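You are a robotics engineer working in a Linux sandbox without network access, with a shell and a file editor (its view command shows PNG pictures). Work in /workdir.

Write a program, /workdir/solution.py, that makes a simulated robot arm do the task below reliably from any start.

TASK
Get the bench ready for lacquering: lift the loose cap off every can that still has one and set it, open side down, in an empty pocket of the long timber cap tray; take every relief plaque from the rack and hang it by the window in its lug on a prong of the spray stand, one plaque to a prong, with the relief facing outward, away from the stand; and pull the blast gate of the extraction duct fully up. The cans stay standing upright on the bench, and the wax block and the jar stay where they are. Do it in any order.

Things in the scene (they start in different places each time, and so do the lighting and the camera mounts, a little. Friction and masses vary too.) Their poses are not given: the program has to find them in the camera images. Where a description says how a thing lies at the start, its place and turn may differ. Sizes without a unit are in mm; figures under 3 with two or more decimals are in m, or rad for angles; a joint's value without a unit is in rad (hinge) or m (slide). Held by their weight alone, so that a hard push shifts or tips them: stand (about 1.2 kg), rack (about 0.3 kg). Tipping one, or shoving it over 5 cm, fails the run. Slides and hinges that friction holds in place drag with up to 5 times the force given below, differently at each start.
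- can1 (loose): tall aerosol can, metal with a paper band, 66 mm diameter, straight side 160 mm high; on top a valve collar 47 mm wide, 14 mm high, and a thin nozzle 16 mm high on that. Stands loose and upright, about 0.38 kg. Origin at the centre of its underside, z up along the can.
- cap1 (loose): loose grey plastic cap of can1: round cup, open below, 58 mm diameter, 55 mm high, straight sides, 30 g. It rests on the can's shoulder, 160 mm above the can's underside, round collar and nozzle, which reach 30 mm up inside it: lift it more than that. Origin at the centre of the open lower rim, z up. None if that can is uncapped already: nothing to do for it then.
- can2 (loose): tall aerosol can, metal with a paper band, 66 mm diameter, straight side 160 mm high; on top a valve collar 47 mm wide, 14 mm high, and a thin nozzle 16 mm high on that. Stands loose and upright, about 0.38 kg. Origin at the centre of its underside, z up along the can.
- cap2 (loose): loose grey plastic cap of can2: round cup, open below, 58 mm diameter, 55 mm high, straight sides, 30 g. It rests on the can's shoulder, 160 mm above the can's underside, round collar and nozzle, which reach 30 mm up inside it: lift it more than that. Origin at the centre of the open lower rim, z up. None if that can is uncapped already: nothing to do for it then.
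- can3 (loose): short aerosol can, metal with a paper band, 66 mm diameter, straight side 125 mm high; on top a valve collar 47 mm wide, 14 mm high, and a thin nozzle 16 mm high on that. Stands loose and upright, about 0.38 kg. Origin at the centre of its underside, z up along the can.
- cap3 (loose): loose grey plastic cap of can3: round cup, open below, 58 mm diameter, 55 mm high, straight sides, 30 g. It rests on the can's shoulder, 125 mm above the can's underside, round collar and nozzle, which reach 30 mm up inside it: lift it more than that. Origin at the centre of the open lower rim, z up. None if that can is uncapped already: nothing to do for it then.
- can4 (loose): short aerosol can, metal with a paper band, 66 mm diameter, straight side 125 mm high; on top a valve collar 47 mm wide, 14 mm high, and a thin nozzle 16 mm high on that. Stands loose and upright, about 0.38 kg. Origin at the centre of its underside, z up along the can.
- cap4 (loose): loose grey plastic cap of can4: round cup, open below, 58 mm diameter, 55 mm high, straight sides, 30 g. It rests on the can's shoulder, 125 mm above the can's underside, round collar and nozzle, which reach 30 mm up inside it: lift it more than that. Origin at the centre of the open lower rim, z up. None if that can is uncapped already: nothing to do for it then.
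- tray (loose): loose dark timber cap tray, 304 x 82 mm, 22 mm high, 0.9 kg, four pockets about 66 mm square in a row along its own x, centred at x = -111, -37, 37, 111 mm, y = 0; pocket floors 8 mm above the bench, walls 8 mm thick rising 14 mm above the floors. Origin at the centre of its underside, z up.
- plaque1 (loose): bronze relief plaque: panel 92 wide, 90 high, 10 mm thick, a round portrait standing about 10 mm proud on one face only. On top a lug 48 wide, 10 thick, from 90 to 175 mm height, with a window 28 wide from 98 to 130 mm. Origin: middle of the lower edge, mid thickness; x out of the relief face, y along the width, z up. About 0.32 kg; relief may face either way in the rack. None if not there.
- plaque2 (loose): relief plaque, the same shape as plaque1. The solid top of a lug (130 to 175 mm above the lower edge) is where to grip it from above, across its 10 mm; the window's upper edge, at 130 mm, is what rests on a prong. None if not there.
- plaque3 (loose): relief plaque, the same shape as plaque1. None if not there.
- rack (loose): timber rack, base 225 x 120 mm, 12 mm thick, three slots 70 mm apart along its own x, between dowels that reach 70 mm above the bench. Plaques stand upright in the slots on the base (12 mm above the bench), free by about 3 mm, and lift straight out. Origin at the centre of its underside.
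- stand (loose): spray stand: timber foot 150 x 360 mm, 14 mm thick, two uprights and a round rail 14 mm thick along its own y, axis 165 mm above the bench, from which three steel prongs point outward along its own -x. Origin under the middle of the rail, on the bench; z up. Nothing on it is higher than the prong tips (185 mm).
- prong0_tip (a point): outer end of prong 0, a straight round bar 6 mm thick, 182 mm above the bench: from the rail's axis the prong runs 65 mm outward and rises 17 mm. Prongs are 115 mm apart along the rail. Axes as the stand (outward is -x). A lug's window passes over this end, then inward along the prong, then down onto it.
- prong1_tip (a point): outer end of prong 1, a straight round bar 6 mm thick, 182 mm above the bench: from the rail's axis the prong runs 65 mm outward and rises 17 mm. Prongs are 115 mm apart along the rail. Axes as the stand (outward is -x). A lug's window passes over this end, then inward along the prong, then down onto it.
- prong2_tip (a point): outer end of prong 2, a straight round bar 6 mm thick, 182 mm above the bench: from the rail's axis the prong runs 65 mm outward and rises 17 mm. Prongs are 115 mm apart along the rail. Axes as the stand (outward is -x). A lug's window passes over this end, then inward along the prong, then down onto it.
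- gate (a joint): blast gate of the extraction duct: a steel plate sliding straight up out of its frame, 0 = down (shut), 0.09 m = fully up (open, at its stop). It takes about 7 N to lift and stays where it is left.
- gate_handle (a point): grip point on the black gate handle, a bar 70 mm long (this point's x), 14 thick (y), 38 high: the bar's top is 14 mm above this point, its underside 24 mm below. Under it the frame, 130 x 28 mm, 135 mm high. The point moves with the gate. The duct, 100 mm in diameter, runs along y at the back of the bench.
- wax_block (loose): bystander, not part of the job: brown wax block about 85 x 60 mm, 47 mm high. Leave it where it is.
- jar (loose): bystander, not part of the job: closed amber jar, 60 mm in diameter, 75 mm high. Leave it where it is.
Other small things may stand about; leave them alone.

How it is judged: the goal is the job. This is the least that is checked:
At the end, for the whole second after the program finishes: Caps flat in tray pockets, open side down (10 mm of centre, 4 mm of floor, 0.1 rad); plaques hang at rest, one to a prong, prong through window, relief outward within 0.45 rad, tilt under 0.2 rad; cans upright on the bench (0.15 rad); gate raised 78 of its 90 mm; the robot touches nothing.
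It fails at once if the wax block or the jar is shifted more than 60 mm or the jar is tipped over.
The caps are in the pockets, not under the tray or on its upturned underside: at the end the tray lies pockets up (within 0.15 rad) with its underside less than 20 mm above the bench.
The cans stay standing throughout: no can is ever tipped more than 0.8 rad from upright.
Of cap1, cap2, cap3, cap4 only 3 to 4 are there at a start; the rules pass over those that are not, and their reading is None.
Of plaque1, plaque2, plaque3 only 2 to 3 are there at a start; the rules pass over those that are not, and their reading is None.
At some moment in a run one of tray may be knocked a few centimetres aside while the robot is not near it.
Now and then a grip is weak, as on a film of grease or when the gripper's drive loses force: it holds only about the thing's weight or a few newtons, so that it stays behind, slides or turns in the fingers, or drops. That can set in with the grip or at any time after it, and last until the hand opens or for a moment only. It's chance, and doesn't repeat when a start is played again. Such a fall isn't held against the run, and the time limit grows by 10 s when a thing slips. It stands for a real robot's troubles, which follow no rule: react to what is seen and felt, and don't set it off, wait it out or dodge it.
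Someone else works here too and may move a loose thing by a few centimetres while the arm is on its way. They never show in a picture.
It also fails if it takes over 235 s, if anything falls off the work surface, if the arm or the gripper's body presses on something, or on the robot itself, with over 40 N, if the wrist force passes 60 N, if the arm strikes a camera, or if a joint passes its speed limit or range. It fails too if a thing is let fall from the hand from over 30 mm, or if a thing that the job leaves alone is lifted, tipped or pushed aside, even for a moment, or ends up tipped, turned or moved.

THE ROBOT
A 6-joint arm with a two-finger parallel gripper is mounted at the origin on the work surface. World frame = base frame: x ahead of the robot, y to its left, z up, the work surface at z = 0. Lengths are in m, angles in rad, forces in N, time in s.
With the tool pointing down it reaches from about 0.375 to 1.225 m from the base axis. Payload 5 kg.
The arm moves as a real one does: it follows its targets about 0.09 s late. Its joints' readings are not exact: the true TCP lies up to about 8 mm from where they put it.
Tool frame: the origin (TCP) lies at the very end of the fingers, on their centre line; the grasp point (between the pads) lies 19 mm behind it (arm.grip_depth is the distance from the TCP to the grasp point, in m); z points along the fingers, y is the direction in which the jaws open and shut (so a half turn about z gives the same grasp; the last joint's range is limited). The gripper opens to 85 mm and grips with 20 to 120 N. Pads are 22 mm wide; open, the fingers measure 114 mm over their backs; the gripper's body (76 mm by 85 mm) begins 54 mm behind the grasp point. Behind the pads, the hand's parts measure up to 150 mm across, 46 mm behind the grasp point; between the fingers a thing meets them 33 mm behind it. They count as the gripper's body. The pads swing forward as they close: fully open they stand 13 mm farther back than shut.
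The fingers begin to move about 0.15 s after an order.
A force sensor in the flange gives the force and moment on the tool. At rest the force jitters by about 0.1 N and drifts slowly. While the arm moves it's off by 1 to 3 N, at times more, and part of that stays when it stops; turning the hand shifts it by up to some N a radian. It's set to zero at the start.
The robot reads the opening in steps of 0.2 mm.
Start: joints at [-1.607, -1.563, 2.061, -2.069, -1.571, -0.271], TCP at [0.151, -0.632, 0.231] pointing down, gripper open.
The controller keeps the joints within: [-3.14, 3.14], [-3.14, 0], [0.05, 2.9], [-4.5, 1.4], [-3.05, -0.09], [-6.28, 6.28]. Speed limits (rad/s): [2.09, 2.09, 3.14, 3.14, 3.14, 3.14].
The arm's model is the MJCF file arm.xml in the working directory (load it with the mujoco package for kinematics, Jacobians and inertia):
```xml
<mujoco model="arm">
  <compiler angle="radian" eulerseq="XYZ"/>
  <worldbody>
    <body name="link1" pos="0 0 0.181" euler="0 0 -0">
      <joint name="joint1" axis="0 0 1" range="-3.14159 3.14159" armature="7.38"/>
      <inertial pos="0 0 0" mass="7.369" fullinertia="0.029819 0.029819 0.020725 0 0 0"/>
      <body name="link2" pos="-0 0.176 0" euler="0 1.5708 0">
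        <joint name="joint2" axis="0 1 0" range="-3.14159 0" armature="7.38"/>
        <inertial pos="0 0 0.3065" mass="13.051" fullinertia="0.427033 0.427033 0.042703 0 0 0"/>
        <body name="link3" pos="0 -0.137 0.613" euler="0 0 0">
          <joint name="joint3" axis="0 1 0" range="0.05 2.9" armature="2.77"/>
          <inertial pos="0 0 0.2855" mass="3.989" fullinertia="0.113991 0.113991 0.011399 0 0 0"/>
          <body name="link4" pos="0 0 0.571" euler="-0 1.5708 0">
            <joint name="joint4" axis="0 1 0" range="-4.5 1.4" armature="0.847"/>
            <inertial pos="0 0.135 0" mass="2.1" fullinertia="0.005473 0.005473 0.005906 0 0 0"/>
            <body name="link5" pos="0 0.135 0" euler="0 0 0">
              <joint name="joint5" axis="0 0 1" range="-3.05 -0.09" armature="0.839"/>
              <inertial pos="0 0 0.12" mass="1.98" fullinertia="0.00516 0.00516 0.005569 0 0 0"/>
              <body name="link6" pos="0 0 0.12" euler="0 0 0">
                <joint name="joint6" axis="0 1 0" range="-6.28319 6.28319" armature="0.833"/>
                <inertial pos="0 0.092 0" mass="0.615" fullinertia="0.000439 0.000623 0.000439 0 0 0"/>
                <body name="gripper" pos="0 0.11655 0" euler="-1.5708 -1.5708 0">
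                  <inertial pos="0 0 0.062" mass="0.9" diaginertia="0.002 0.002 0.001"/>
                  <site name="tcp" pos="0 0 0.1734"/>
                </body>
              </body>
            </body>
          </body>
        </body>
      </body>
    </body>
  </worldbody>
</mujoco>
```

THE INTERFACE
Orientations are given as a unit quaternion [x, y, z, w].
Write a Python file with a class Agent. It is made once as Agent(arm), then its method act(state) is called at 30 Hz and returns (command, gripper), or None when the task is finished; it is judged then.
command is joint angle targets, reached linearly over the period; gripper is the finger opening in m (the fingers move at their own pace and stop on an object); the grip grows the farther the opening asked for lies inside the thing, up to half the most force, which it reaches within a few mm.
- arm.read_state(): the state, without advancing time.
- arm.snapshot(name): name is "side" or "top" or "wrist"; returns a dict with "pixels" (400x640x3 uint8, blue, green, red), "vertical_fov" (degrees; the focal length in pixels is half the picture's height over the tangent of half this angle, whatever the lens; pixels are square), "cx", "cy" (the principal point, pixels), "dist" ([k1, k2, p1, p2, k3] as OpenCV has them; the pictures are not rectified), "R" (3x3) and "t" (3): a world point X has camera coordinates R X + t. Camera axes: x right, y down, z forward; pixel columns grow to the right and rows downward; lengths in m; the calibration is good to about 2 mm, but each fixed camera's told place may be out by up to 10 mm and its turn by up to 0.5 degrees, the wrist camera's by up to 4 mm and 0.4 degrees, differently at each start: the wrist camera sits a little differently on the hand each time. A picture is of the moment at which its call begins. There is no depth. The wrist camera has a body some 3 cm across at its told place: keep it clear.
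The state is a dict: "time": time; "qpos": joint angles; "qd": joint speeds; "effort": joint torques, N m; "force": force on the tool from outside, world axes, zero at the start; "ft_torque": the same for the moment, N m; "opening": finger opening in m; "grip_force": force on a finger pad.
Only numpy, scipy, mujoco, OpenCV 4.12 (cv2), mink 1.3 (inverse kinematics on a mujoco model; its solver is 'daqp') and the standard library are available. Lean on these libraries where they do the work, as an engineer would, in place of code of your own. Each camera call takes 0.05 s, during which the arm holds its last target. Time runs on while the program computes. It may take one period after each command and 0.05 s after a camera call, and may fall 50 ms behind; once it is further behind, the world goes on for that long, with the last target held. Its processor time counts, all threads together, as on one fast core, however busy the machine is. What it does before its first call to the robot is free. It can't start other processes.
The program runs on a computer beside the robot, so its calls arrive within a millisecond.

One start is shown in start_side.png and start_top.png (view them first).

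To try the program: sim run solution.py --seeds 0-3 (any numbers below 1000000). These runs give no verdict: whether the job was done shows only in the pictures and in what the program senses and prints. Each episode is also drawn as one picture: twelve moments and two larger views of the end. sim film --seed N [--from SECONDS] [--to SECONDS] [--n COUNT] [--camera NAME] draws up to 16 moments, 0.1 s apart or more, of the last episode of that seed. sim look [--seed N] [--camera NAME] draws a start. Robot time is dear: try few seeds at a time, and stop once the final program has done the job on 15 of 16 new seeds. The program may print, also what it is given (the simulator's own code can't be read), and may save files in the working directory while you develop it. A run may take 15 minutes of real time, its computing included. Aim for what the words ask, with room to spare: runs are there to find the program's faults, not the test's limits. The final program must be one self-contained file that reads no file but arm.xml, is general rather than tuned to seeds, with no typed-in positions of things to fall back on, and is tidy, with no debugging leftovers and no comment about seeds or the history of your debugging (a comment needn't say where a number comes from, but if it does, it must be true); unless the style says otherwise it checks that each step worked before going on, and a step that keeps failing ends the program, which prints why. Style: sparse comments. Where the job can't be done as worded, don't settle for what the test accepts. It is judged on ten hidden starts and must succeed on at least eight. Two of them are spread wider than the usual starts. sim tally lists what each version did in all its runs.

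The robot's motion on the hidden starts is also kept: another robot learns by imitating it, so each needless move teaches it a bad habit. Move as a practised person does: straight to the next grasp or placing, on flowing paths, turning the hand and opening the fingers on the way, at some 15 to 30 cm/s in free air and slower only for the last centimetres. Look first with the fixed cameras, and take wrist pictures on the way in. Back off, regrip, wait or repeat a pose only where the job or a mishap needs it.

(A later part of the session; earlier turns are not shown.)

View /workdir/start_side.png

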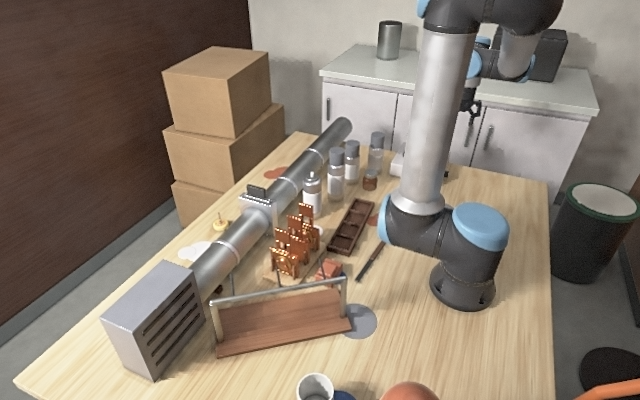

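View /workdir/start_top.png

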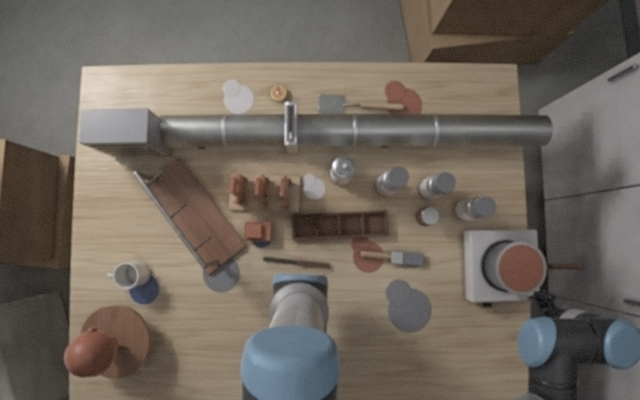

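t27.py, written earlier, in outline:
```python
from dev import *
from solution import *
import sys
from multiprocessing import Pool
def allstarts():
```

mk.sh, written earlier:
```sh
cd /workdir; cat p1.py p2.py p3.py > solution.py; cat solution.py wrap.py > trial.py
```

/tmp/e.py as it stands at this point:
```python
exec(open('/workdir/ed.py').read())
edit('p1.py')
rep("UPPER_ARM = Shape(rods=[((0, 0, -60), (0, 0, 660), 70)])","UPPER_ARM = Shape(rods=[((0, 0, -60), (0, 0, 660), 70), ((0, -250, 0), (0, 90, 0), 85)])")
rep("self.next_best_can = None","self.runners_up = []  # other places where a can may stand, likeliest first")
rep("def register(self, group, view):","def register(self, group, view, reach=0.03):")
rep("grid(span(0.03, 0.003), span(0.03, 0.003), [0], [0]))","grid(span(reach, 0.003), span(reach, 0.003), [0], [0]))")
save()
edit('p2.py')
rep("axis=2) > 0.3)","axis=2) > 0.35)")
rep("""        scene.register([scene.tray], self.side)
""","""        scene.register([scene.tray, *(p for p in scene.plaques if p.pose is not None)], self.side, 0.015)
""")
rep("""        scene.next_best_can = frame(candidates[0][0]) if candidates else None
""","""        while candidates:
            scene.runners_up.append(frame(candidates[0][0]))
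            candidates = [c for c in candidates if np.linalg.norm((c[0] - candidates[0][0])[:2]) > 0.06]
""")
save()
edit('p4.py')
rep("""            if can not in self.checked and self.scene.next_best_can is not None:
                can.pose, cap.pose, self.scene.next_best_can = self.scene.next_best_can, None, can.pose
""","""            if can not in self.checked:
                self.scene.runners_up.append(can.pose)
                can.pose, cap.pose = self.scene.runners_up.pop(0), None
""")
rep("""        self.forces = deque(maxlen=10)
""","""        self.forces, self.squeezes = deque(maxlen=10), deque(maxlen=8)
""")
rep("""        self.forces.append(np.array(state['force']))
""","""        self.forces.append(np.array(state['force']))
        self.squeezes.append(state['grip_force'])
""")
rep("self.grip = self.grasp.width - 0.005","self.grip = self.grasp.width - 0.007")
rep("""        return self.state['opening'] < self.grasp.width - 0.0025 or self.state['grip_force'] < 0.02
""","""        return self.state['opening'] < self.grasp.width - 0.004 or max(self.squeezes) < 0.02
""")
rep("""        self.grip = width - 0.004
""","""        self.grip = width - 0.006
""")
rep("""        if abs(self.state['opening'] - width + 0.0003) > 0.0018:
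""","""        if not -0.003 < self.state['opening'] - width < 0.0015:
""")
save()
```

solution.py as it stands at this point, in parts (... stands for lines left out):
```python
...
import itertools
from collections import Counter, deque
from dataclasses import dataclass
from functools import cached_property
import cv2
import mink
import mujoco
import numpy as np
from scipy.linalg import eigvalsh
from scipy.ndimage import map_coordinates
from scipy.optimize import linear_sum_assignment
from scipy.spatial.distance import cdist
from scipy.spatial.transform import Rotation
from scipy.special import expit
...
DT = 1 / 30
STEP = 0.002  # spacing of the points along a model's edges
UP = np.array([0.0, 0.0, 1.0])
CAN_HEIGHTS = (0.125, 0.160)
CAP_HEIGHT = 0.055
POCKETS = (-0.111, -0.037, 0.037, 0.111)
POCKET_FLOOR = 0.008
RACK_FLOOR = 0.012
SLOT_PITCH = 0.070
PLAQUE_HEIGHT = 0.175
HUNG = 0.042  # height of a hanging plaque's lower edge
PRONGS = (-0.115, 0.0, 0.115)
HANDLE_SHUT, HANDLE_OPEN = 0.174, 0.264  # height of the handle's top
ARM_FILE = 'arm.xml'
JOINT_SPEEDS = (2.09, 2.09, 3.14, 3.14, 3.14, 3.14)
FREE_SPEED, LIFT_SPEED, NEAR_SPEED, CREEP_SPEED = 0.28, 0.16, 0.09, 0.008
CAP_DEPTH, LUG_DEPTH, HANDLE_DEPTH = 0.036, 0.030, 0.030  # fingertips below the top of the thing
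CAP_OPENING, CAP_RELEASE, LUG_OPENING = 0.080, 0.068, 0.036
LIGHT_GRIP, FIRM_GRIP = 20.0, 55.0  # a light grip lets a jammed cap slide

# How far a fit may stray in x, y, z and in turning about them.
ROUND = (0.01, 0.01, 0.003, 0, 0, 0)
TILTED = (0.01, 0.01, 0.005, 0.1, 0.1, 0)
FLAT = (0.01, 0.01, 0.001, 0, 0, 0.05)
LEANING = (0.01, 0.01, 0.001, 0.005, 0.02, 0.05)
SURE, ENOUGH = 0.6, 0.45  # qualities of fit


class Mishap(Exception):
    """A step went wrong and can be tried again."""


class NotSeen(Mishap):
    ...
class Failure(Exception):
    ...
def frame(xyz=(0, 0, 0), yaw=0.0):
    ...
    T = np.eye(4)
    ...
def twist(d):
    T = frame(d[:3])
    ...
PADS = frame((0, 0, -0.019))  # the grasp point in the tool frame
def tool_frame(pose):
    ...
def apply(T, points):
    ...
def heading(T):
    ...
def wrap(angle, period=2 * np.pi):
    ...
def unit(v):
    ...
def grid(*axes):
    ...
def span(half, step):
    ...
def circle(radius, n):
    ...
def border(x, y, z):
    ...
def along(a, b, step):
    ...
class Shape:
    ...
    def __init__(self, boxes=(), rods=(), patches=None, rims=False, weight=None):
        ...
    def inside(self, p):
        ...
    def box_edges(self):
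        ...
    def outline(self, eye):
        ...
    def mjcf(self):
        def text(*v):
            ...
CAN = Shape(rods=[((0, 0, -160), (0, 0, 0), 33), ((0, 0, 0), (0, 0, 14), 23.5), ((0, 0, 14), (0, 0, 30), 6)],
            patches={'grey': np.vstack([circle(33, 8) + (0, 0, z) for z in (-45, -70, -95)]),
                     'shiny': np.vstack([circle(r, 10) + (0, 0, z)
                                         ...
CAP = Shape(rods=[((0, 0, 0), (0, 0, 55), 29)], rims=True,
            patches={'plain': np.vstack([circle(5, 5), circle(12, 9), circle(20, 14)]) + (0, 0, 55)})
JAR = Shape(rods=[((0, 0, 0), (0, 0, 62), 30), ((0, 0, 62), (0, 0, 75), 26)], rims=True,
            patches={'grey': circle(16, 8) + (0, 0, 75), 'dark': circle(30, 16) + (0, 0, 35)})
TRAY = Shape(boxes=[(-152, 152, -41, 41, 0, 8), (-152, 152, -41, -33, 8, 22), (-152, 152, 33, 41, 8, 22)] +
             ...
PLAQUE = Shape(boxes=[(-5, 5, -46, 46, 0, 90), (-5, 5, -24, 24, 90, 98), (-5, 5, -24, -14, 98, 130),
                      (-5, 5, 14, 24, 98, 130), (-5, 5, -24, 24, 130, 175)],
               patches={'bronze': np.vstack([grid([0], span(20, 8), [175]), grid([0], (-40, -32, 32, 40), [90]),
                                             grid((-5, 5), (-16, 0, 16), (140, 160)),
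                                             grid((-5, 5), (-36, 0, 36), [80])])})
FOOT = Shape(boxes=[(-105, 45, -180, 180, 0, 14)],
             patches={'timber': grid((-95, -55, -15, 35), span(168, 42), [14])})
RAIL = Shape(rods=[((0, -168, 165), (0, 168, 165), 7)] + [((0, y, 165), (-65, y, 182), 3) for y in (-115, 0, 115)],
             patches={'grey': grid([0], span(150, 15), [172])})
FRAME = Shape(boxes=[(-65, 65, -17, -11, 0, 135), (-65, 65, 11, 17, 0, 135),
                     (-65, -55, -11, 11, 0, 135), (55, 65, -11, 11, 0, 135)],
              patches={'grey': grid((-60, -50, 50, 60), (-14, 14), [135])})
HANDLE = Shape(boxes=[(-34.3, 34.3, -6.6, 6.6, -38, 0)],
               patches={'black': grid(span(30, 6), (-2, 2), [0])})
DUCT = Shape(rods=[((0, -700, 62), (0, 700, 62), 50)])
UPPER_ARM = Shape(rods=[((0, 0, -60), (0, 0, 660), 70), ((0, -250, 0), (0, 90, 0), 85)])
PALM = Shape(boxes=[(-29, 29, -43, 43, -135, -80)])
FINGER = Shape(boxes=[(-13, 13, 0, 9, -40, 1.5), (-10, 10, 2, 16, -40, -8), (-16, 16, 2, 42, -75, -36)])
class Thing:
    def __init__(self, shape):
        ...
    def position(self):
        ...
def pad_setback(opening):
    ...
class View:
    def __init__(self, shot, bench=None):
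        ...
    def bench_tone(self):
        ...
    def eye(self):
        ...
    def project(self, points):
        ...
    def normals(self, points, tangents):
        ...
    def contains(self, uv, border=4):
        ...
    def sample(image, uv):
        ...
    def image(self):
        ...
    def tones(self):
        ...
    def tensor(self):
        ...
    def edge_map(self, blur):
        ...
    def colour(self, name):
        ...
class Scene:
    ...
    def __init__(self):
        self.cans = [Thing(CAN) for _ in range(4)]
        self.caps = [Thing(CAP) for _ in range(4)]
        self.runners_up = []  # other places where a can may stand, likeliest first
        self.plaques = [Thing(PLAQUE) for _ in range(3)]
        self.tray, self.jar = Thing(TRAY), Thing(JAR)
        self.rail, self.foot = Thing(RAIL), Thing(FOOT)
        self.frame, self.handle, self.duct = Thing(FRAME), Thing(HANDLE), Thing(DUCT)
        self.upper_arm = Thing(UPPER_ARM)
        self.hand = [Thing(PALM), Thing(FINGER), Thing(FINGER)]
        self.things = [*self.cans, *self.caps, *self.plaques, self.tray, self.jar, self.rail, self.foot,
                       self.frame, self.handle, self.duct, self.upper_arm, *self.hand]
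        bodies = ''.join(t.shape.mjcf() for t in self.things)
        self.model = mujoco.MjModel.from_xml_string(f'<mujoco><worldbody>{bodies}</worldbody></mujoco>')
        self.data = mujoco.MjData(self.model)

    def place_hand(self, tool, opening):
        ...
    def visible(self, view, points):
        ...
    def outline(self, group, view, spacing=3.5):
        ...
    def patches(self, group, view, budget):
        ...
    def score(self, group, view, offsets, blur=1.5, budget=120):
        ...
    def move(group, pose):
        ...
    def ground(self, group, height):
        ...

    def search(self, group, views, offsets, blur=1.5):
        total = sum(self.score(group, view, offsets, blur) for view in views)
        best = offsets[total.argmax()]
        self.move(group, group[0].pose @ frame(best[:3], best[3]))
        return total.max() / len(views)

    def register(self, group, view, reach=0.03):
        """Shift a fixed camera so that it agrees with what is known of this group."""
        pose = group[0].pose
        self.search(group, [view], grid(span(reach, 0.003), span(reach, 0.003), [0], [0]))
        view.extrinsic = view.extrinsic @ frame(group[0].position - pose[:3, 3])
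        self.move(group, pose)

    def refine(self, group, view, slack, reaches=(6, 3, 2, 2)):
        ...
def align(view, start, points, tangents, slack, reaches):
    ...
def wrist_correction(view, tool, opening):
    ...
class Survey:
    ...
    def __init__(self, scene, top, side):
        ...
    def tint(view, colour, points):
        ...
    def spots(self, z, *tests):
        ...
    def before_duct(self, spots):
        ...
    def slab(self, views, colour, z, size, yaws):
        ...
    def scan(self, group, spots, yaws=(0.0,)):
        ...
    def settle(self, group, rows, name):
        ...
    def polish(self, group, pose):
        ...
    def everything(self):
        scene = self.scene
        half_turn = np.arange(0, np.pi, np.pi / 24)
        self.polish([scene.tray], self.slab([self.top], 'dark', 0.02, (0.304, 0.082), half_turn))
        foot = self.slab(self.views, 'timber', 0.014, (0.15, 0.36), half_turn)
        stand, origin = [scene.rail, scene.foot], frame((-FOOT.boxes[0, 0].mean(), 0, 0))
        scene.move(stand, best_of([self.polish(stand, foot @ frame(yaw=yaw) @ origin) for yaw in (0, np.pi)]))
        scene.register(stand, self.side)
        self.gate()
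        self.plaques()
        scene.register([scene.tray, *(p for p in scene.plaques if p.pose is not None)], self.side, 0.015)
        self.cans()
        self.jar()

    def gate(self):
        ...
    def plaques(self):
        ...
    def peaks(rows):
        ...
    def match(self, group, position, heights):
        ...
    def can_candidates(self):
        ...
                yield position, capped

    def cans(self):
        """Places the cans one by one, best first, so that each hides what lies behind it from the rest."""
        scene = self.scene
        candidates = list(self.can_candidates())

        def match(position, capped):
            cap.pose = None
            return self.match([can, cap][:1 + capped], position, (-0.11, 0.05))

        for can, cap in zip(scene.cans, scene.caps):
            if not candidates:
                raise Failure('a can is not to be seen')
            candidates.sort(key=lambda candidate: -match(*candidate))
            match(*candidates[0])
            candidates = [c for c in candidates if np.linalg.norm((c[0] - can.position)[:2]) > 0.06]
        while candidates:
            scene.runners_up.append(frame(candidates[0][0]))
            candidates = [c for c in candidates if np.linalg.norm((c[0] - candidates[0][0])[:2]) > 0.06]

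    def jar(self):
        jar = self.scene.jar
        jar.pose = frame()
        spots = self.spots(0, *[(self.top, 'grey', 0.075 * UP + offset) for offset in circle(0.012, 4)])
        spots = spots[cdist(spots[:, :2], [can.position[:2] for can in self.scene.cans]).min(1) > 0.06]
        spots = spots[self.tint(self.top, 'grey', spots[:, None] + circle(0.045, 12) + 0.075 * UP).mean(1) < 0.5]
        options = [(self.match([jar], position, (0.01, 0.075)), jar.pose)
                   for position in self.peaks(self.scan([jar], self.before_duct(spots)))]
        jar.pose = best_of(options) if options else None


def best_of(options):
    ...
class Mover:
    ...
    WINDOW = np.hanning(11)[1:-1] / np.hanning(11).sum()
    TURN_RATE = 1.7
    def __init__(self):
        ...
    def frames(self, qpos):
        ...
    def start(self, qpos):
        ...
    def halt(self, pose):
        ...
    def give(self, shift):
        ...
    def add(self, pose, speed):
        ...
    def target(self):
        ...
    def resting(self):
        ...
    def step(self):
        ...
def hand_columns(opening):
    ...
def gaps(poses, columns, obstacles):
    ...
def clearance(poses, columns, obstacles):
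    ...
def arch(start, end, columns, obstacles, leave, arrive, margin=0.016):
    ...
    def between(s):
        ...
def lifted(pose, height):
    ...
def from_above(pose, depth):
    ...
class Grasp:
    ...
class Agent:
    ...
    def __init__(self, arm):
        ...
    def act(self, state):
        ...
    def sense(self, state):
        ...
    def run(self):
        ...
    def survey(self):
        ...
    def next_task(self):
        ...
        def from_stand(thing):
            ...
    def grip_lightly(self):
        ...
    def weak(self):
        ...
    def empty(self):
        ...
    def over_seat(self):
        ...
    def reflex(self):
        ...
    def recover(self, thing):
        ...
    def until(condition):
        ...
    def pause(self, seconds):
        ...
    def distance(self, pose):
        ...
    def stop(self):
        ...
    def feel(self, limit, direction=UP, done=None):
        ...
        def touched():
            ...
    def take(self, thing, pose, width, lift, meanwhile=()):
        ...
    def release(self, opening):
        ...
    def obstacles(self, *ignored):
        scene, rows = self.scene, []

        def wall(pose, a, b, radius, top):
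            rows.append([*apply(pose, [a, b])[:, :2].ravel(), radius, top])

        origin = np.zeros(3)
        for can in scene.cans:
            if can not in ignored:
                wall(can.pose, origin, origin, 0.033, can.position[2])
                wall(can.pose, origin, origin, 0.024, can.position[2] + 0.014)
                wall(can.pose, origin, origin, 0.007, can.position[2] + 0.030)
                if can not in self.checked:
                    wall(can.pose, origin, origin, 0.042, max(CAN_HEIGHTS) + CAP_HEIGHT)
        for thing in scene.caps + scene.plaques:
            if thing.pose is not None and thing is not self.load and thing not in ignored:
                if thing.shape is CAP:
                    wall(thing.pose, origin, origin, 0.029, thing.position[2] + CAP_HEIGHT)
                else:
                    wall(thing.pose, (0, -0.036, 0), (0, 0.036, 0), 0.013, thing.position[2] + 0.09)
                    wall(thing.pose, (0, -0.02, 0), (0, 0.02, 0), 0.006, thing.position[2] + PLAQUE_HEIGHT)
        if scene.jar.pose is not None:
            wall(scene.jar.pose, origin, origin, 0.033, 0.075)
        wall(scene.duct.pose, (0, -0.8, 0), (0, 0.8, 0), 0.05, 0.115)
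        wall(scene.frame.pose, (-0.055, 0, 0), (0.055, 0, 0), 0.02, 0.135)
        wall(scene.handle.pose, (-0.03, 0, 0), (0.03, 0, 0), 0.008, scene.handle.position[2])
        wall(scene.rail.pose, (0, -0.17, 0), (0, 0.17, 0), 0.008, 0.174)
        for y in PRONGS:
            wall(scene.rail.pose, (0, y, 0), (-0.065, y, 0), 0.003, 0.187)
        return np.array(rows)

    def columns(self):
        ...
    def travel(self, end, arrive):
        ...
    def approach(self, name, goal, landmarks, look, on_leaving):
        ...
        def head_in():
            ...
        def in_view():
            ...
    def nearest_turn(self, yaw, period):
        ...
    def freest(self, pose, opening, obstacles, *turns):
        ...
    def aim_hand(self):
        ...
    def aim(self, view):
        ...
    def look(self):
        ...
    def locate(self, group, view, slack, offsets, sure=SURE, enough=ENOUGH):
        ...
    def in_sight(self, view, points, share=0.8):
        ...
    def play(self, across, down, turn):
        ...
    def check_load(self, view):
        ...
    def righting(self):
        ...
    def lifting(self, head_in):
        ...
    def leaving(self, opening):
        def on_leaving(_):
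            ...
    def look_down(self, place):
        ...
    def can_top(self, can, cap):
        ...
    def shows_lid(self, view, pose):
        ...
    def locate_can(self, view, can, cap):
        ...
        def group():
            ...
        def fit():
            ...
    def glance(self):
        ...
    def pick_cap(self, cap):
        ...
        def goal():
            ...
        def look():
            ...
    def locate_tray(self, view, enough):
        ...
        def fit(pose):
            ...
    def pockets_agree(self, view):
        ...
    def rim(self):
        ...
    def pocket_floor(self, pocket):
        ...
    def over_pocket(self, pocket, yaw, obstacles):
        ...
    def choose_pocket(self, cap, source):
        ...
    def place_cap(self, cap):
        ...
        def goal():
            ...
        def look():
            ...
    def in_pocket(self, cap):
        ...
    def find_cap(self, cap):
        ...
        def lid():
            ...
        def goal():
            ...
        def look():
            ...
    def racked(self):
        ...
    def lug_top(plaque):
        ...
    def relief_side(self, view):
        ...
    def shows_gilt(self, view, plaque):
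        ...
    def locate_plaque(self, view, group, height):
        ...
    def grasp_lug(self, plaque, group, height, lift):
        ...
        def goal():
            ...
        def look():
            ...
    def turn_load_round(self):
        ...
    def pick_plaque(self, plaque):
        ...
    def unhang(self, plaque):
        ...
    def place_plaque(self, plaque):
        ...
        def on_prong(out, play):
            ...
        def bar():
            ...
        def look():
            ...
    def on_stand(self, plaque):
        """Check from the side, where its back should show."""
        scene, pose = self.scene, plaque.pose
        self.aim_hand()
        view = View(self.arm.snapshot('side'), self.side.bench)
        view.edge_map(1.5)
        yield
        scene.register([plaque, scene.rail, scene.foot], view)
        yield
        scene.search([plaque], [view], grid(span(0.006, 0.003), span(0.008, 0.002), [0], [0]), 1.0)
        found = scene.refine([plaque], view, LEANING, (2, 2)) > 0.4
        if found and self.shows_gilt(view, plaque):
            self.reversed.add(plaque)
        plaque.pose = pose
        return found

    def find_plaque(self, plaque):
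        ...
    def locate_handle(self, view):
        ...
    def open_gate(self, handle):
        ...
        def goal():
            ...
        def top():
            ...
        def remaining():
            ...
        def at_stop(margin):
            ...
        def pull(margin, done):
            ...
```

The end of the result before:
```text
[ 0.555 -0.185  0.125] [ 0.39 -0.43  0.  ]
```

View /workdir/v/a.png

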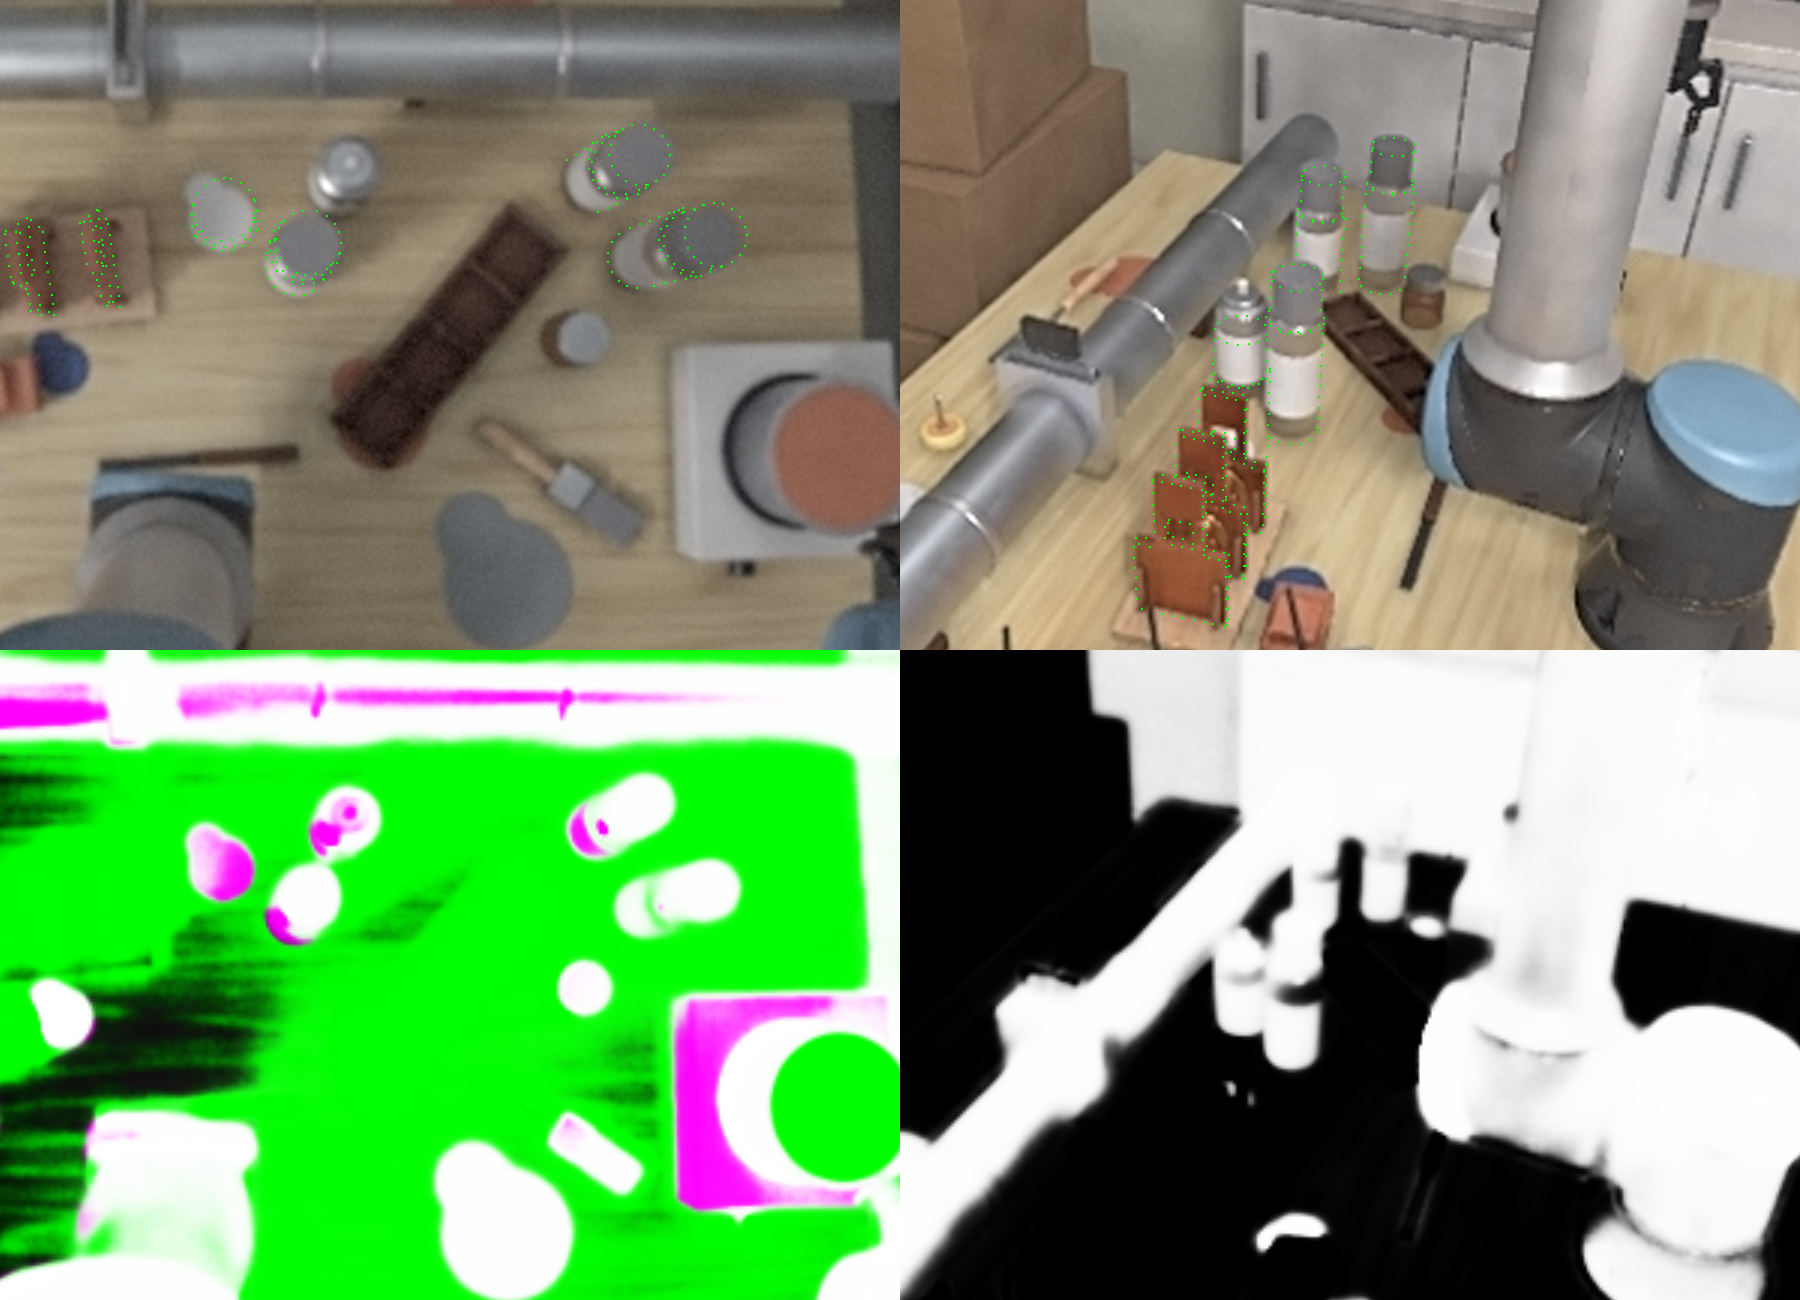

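```bash
cd /workdir && cat > t36.py <<'EOF'
from t27 import *
import old
def one(a):
    k,d=a;sc=Scene();sc.upper_arm.pose=link2(d['st']['qpos']);top,side=View(d['top']),View(d['side']);S=Survey(sc,top,side);S.everything()
    L=top.tones[2]
    def con(p):
        s=lambda im,P:top.sample(im,top.project(P)[None])[0]
        lid=s(L,p+CAP.patches['plain']);P=p+.055*UP+np.vstack([circle(r,24) for r in(.045,.06)]);w=s(top.colour('grey'),P)<.3
        return np.median(lid)-np.median(s(L,P)[w]) if w.sum()>3 else np.nan
    r=[con(c.position) for c,p in zip(sc.cans,sc.caps) if p.pose is not None]
    g=[]
    for T in sc.runners_up[:2]:
        c,p=sc.cans[3],sc.caps[3];P=T[:3,3];g.append('%s %.2f/%.2f con %.2f'%(P[:2].round(2),(setattr(p,'pose',None),S.match([c],P,(-.11,.05)))[1],S.match([c,p],P,(-.11,.05)),con(P)))
    return '%s %s | %s'%(k,np.round(r,2),' ; '.join(g))
if __name__=='__main__':
    D=allstarts()
    for k in '766f a75a 114e b651 6bc0 013a 0313 8171 c718'.split():
        o=load(k);D.append((k,dict(top=o['shot'][0]['shot'],side=o['shot'][1]['shot'],st=o['shot'][0]['st'])))
    for t in Pool(6).map(one,D): print(t)
EOF
python t36.py
```

```text
s0 [-0.07 -0.24  0.  ] | [ 0.39 -0.43] 0.51/0.54 con 0.05 ; [ 0.35 -0.58] 0.48/0.38 con 0.17
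s1 [-0.21 -0.01 -0.06] | [ 0.36 -0.56] 0.43/0.47 con -0.00 ; [ 0.39 -0.66] 0.33/0.44 con 0.23
s2 [-0.1  -0.    0.    0.06] | [0.21 0.43] 0.39/0.48 con -0.15 ; [ 0.14 -0.71] 0.37/0.42 con nan
s3 [0.24 0.21 0.01] | [ 0.35 -0.55] 0.44/0.43 con -0.08 ; [ 0.38 -0.64] 0.35/0.43 con -0.81
s4 [-0.39 -0.15 -0.12 -0.17] | [ 0.61 -0.39] 0.47/0.48 con -0.40 ; [ 0.41 -0.41] 0.47/0.48 con 0.03
s5 [ 0.3  -0.26  0.15] | [ 0.62 -0.19] 0.47/0.36 con 0.25 ; [ 0.35 -0.5 ] 0.29/0.43 con 0.51
s6 [-0.12  0.02  0.12] | [ 0.51 -0.06] 0.49/0.49 con 0.39 ; [0.63 0.42] 0.38/0.41 con -0.15
s7 [-0.28 -0.17 -0.16 -0.09] | [ 0.5  -0.05] 0.49/0.51 con 0.36 ; [ 0.42 -0.36] 0.44/0.41 con -0.12
s8 [-0.03 -0.14  0.11  0.09] | [0.63 0.45] 0.37/0.44 con -0.11 ; [0.22 0.42] 0.26/0.37 con -0.01
s9 [-0.23  0.06  0.05  0.06] | [ 0.34 -0.57] 0.46/0.35 con 0.03 ; [0.22 0.42] 0.27/0.44 con -0.06
s10 [ 0.14  0.04 -0.17] | [ 0.36 -0.68] 0.47/0.39 con -0.30 ; [ 0.36 -0.5 ] 0.30/0.43 con 0.14
s11 [-0.15 -0.11 -0.05  0.06] | [ 0.5  -0.06] 0.36/0.42 con 0.06 ; [0.2  0.42] 0.39/0.42 con -0.16
048d [-0.03  0.04 -0.01] | [ 0.36 -0.55] 0.45/0.48 con 0.08 ; [ 0.43 -0.32] 0.47/0.42 con 0.00
0583 [-0.2  -0.07 -0.2 ] | [ 0.53 -0.52] 0.50/0.39 con -0.10 ; [ 0.36 -0.52] 0.30/0.41 con 0.07
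08ba [-0.25 -0.06 -0.06] | [0.2  0.46] 0.52/0.41 con -0.05 ; [ 0.35 -0.58] 0.47/0.39 con 0.08
0a4b [-0.24  0.1  -0.07  0.14] | [ 0.36 -0.56] 0.54/0.46 con -0.07 ; [ 0.44 -0.36] 0.44/0.51 con 0.18
10db [-0.27 -0.19 -0.19] | [0.26 0.49] 0.55/0.52 con -0.30 ; [0.21 0.44] 0.39/0.50 con -0.25
17f9 [-0.16 -0.28 -0.1  -0.08] | [ 0.48 -0.49] 0.55/0.43 con 0.14 ; [ 0.36 -0.52] 0.39/0.49 con 0.37
2386 [-0.06 -0.16 -0.21 -0.17] | [ 0.36 -0.5 ] 0.30/0.46 con 0.14 ; [ 0.36 -0.58] 0.43/0.37 con 0.06
2a70 [-0.09 -0.01 -0.03 -0.07] | [ 0.43 -0.44] 0.62/0.60 con 0.23 ; [ 0.52 -0.06] 0.61/0.69 con 0.18
2b90 [0.02 0.07 0.02 0.09] | [0.25 0.48] 0.61/0.58 con -0.27 ; [ 0.52 -0.04] 0.46/0.46 con 0.26
3ae0 [-0.22  0.02  0.07] | [ 0.63 -0.47] 0.55/0.55 con -0.30 ; [ 0.44 -0.4 ] 0.41/0.41 con 0.11
458c [0.18 0.21 0.12 0.33] | [ 0.36 -0.68] 0.46/0.39 con -0.05 ; [0.22 0.42] 0.27/0.46 con -0.78
5918 [-0.06 -0.12  0.08] | [ 0.46 -0.48] 0.52/0.45 con 0.22 ; [ 0.35 -0.55] 0.39/0.45 con 0.42
61e7 [-0.01 -0.01  0.11  0.11] | [0.25 0.5 ] 0.60/0.60 con -0.05 ; [ 0.53 -0.44] 0.57/0.46 con 0.12
6911 [0.4  0.23 0.21] | [ 0.38 -0.66] 0.32/0.42 con 0.11 ; [0.21 0.42] 0.27/0.40 con -0.73
6c53 [-0.16 -0.09 -0.28] | [ 0.37 -0.67] 0.39/0.50 con 0.31 ; [ 0.35 -0.54] 0.32/0.48 con 0.06
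6f1e [-0.2  -0.07 -0.08  0.07] | [ 0.52 -0.54] 0.45/0.32 con 0.06 ; [0.21 0.42] 0.30/0.39 con 0.16
73f6 [ 0.05  0.08  0.2  -0.07] | [0.21 0.42] 0.35/0.43 con 0.18 ; [0.63 0.41] 0.36/0.43 con -0.08
7f5a [-0.11 -0.07 -0.09] | [ 0.37 -0.64] 0.35/0.48 con 0.51 ; [ 0.35 -0.5 ] 0.28/0.46 con 0.25
8165 [ 0.06  0.07 -0.25] | [ 0.36 -0.58] 0.48/0.44 con 0.19 ; [ 0.35 -0.51] 0.31/0.42 con 0.46
842b [ 0.05 -0.16  0.  ] | [ 0.3  -0.28] 0.42/0.39 con -0.23 ; [ 0.35 -0.49] 0.27/0.42 con 0.30
877b [-0.14 -0.05  0.07] | [ 0.36 -0.57] 0.43/0.47 con -0.23 ; [ 0.31 -0.3 ] 0.41/0.45 con -0.27
8afc [-0.14 -0.12 -0.02  0.21] | [ 0.56 -0.18] 0.71/0.59 con 0.19 ; [ 0.35 -0.58] 0.50/0.41 con 0.19
9a37 [-0.02  0.05 -0.05  0.15] | [ 0.51 -0.05] 0.59/0.64 con 0.21 ; [ 0.37 -0.42] 0.48/0.51 con -0.11
9fd4 [-0.31 -0.22 -0.28 -0.07] | [ 0.1 -0.7] 0.36/0.24 con nan ; [ 0.44 -0.46] 0.33/0.45 con -0.13
a50a [-0.13 -0.04 -0.1   0.17] | [ 0.36 -0.54] 0.45/0.51 con 0.25 ; [ 0.44 -0.33] 0.47/0.49 con 0.04
be5e [ 0.02 -0.13 -0.18  0.13] | [ 0.51 -0.06] 0.53/0.61 con 0.50 ; [ 0.37 -0.62] 0.36/0.46 con 0.39
beba [-0.3  -0.15 -0.   -0.19] | [ 0.42 -0.36] 0.47/0.45 con -0.05 ; [ 0.35 -0.5 ] 0.30/0.42 con 0.27
c447 [-0.18 -0.22 -0.08] | [ 0.36 -0.5 ] 0.27/0.49 con 0.38 ; [ 0.36 -0.66] 0.45/0.36 con 0.07
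c971 [-0.25 -0.26 -0.2  -0.3 ] | [ 0.37 -0.66] 0.46/0.30 con -0.40 ; [ 0.36 -0.57] 0.44/0.35 con 0.19
d055 [-0.14 -0.22 -0.07 -0.06] | [ 0.52 -0.28] 0.38/0.40 con -0.16 ; [ 0.41 -0.4 ] 0.38/0.39 con -0.15
d77b [-0.27  0.07  0.02 -0.07] | [ 0.4  -0.41] 0.50/0.55 con -0.00 ; [ 0.36 -0.68] 0.46/0.43 con 0.36
d82d [ 0.15  0.11 -0.08] | [ 0.53 -0.06] 0.56/0.58 con 0.03 ; [0.27 0.48] 0.55/0.55 con -0.35
d9ad [-0.18  0.05 -0.04] | [ 0.44 -0.49] 0.55/0.55 con 0.12 ; [0.2  0.42] 0.32/0.38 con -0.31
da2d [-0.38 -0.14 -0.13] | [ 0.15 -0.71] 0.34/0.38 con nan
dc7e [-0.19 -0.22 -0.16] | [ 0.41 -0.42] 0.50/0.56 con 0.02 ; [ 0.43 -0.5 ] 0.52/0.57 con 0.05
dcd0 [-0.34 -0.03 -0.13 -0.07] | [ 0.3  -0.26] 0.44/0.45 con -0.55 ; [ 0.37 -0.68] 0.43/0.38 con 0.39
faa3 [0.08 0.13 0.12] | [ 0.32 -0.3 ] 0.45/0.50 con -0.43 ; [ 0.38 -0.66] 0.41/0.48 con 0.52
fa584 [-0.1  -0.24  0.28 -0.13] | [ 0.51 -0.5 ] 0.57/0.53 con 0.11 ; [ 0.4  -0.69] 0.34/0.41 con nan
eb11b [-0.17 -0.14 -0.16 -0.15] | [ 0.36 -0.59] 0.50/0.39 con 0.05 ; [ 0.38 -0.65] 0.38/0.50 con 0.44
f2480 [0.31 0.11 0.35 0.34] | [0.21 0.43] 0.31/0.46 con -0.78 ; [ 0.36 -0.55] 0.38/0.42 con 0.28
e0811 [-0.02  0.18  0.16] | [ 0.37 -0.63] 0.35/0.46 con 0.35 ; [ 0.35 -0.55] 0.36/0.45 con -0.01
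f7c3f [ 0.25 -0.13  0.23  0.01] | [ 0.35 -0.56] 0.42/0.42 con 0.23 ; [ 0.1  -0.72] 0.40/0.25 con nan
fd8fc [-0.23 -0.14 -0.06 -0.15] | [ 0.48 -0.38] 0.49/0.50 con -0.25 ; [ 0.5  -0.04] 0.46/0.54 con 0.16
766f [-0.17  0.13  0.25] | [ 0.38 -0.42] 0.43/0.47 con -0.14 ; [ 0.37 -0.62] 0.37/0.46 con 0.42
a75a [-0.11 -0.36 -0.15 -0.29] | [ 0.52 -0.04] 0.54/0.61 con 0.00 ; [ 0.38 -0.64] 0.34/0.45 con 0.39
114e [-0.32 -0.11 -0.2  -0.19] | [ 0.41 -0.37] 0.48/0.53 con 0.25 ; [ 0.41 -0.72] 0.30/0.42 con nan
b651 [-0.27 -0.18 -0.03 -0.03] | [ 0.41 -0.33] 0.45/0.49 con -0.24 ; [ 0.36 -0.68] 0.47/0.32 con -0.35
6bc0 [-0.33 -0.25 -0.07] | [0.62 0.44] 0.38/0.44 con -0.14 ; [ 0.39 -0.72] 0.24/0.38 con nan
013a [-0.11 -0.12 -0.1  -0.08] | [0.26 0.5 ] 0.60/0.60 con -0.43 ; [ 0.4  -0.71] 0.31/0.40 con nan
0313 [-0.06 -0.26  0.02 -0.03] | [ 0.37 -0.64] 0.40/0.57 con 0.39 ; [ 0.51 -0.04] 0.51/0.55 con 0.27
8171 [0.26 0.24 0.11] | [ 0.38 -0.42] 0.44/0.45 con 0.11 ; [ 0.37 -0.64] 0.34/0.44 con 0.09
c718 [ 0.21  0.21  0.17 -0.19] | [ 0.35 -0.56] 0.48/0.38 con 0.15 ; [0.21 0.42] 0.26/0.42 con -0.67
```

```bash
cd /workdir && cat > /tmp/e.py <<'EOF'
exec(open('/workdir/ed.py').read())
edit('p1.py')
rep("""        self.plaques = [Thing(PLAQUE)""","""        self.maybe_cans, self.maybe_jars = [], []  # places that match nearly as well as the chosen ones
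        self.plaques = [Thing(PLAQUE)""")
rep("def register(self, group, view, reach=0.03):","def register(self, group, view, reach):")
rep("SURE, ENOUGH = 0.6, 0.45  # qualities of fit","SURE, ENOUGH = 0.6, 0.45  # qualities of fit\nCLOSE_CALL = 0.06  # scores that differ by less decide nothing")
save()
edit('p2.py')
rep("scene.register(stand, self.side)","scene.register(stand, self.side, 0.039)")
cut("        def match(position, capped):","    def jar(self):","""        def match(position, capped):
            cap.pose = None
            return self.match([can, cap][:1 + capped], position, (-0.11, 0.05))

        def apart(ranked):
            return [(score, c) for score, c in ranked if np.linalg.norm((c[0] - ranked[0][1][0])[:2]) > 0.06]

        for can, cap in zip(scene.cans, scene.caps):
            if not ranked:
                raise Failure('a can is not to be seen')
            ranked = sorted(((match(*c), c) for _, c in ranked), key=lambda option: -option[0])
            weakest = match(*ranked[0][1])
            ranked = apart(ranked)
        while ranked:
            score, (position, _) = ranked[0]
            scene.runners_up.append(frame(position))
            if score > weakest - CLOSE_CALL:
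                scene.maybe_cans.append(frame(position))
            ranked = apart(ranked)

""")
rep("candidates = list(self.can_candidates())","ranked = [(0, candidate) for candidate in self.can_candidates()]")
rep("""        jar.pose = best_of(options) if options else None
""","""        jar.pose = best_of(options) if options else None
        self.scene.maybe_jars = [pose for score, pose in options if score > max(s for s, _ in options) - CLOSE_CALL]
""")
save()
edit('p4.py')
rep("scene.register([plaque, scene.rail, scene.foot], view)","scene.register([plaque, scene.rail, scene.foot], view, 0.03)")
rep("""        if scene.jar.pose is not None:
            wall(scene.jar.pose, origin, origin, 0.033, 0.075)
""","""        for pose in () if self.checked.issuperset(scene.cans) else scene.maybe_cans:
            if cdist([pose[:2, 3]], [can.position[:2] for can in scene.cans]).min() > 0.05:
                wall(pose, origin, origin, 0.033, max(CAN_HEIGHTS) + CAP_HEIGHT)
        for pose in scene.maybe_jars:
            wall(pose, origin, origin, 0.033, 0.075)
""")
save()
EOF
python /tmp/e.py && sh mk.sh; awk 'length>120{print FNR}' solution.py; python t34.py | awk '{if ($(NF-2)>20 || $NF>20) print}'; sed -i "s/^    txt=''$/    txt='mc%d mj%d'%(len(sc.maybe_cans),len(sc.maybe_jars))/" t27.py; python t27.py | tr '\n' ';'
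```

```text
8afc reg1 [  3. -20.] old [-2. -6.] new [-2. -2.] | min 0.72/0.70 -> 0.73/0.71 caps 3/4 dcan 87 djar 0
9fd4 reg1 [-10.  15.] old [-35.   9.] new [ 4. -2.] | min 0.49/0.48 -> 0.64/0.36 caps 3/4 dcan 239 djar 1039
d9ad reg1 [-10.  -8.] old [ 9. -4.] new [ 6. -4.] | min 0.66/0.57 -> 0.66/0.55 caps 3/3 dcan 5 djar 656
fd8fc reg1 [-9. 12.] old [-2. -6.] new [ 2. -4.] | min 0.64/0.51 -> 0.64/0.50 caps 4/4 dcan 7 djar 500
s0 2.8s 3 mc0 mj1 wc0.57;s1 2.8s 3 mc0 mj1 wc0.61;s2 2.6s 2 mc0 mj1 wc0.60;s3 2.6s 2 mc0 mj1 wc0.51;s4 2.8s 2 mc0 mj1 wc0.56;s5 2.4s 2 mc0 mj1 wc0.55;s6 3.1s 3 mc0 mj1 wc0.51;s7 2.9s 2 mc0 mj1 wc0.51;s8 2.5s 2 mc0 mj1 wc0.53;s9 3.2s 3 mc0 mj1 wc0.50;s10 2.9s 2 mc0 mj1 wc0.66;s11 2.5s 3 mc0 mj1 wc0.60;048d 2.6s 3 mc0 mj1 wc0.57;0583 2.4s 2 mc0 mj1 wc0.52;08ba 2.3s 2 mc0 mj1 wc0.64;0a4b 3.1s 2 mc0 mj1 wc0.53;10db 2.6s 3 mc0 mj1 wc0.54;17f9 2.8s 2 mc0 mj1 wc0.53;2386 2.2s 3 mc0 mj1 wc0.52;2a70 2.4s 2 mc0 mj1 wc0.56;2b90 2.1s 2 mc0 mj1 wc0.52;3ae0 2.5s 2 mc0 mj1 wc0.58;458c 2.4s 2 mc0 mj1 wc0.62;5918 2.1s 3 mc0 mj1 wc0.55;61e7 2.5s 3 mc0 mj1 wc0.53;6911 2.3s 2 mc0 mj1 wc0.59;6c53 2.3s 2 mc0 mj1 wc0.57;6f1e 2.4s 2 mc0 mj1 wc0.50;73f6 2.3s 2 mc0 mj1 wc0.58;7f5a 2.7s 3 mc0 mj1 wc0.61;8165 2.3s 2 mc0 mj1 wc0.57;842b 2.5s 2 mc0 mj1 wc0.54;877b 2.3s 3 mc0 mj1 wc0.52;8afc 2.2s 3 mc1 mj1 wc0.57;9a37 2.2s 2 mc0 mj1 wc0.52;9fd4 1.9s 2 mc0 mj2 wc0.56;a50a 2.1s 3 mc0 mj1 wc0.58;be5e 2.4s 3 mc0 mj1 wc0.55;beba 2.5s 3 mc0 mj1 wc0.49;c447 2.1s 3 mc0 mj1 wc0.52;c971 2.6s 2 mc0 mj1 wc0.57;d055 2.4s 2 mc0 mj1 wc0.62;d77b 2.7s 3 mc0 mj1 wc0.55;d82d 2.4s 3 mc0 mj1 wc0.68;d9ad 2.2s 3 mc0 mj2 wc0.68;da2d 2.7s 3 mc0 mj1 wc0.65;dc7e 2.3s 3 mc0 mj1 wc0.66;dcd0 2.3s 3 mc0 mj1 wc0.50;faa3 2.4s 2 mc0 mj1 wc0.64;fa584 2.3s 2 mc0 mj3 wc0.54;eb11b 2.4s 3 mc0 mj1 wc0.64;f2480 2.4s 3 mc0 mj1 wc0.68;e0811 2.4s 2 mc0 mj1 wc0.54;f7c3f 2.1s 3 mc0 mj1 wc0.55;fd8fc 2.2s 2 mc0 mj4 wc0.57;
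```

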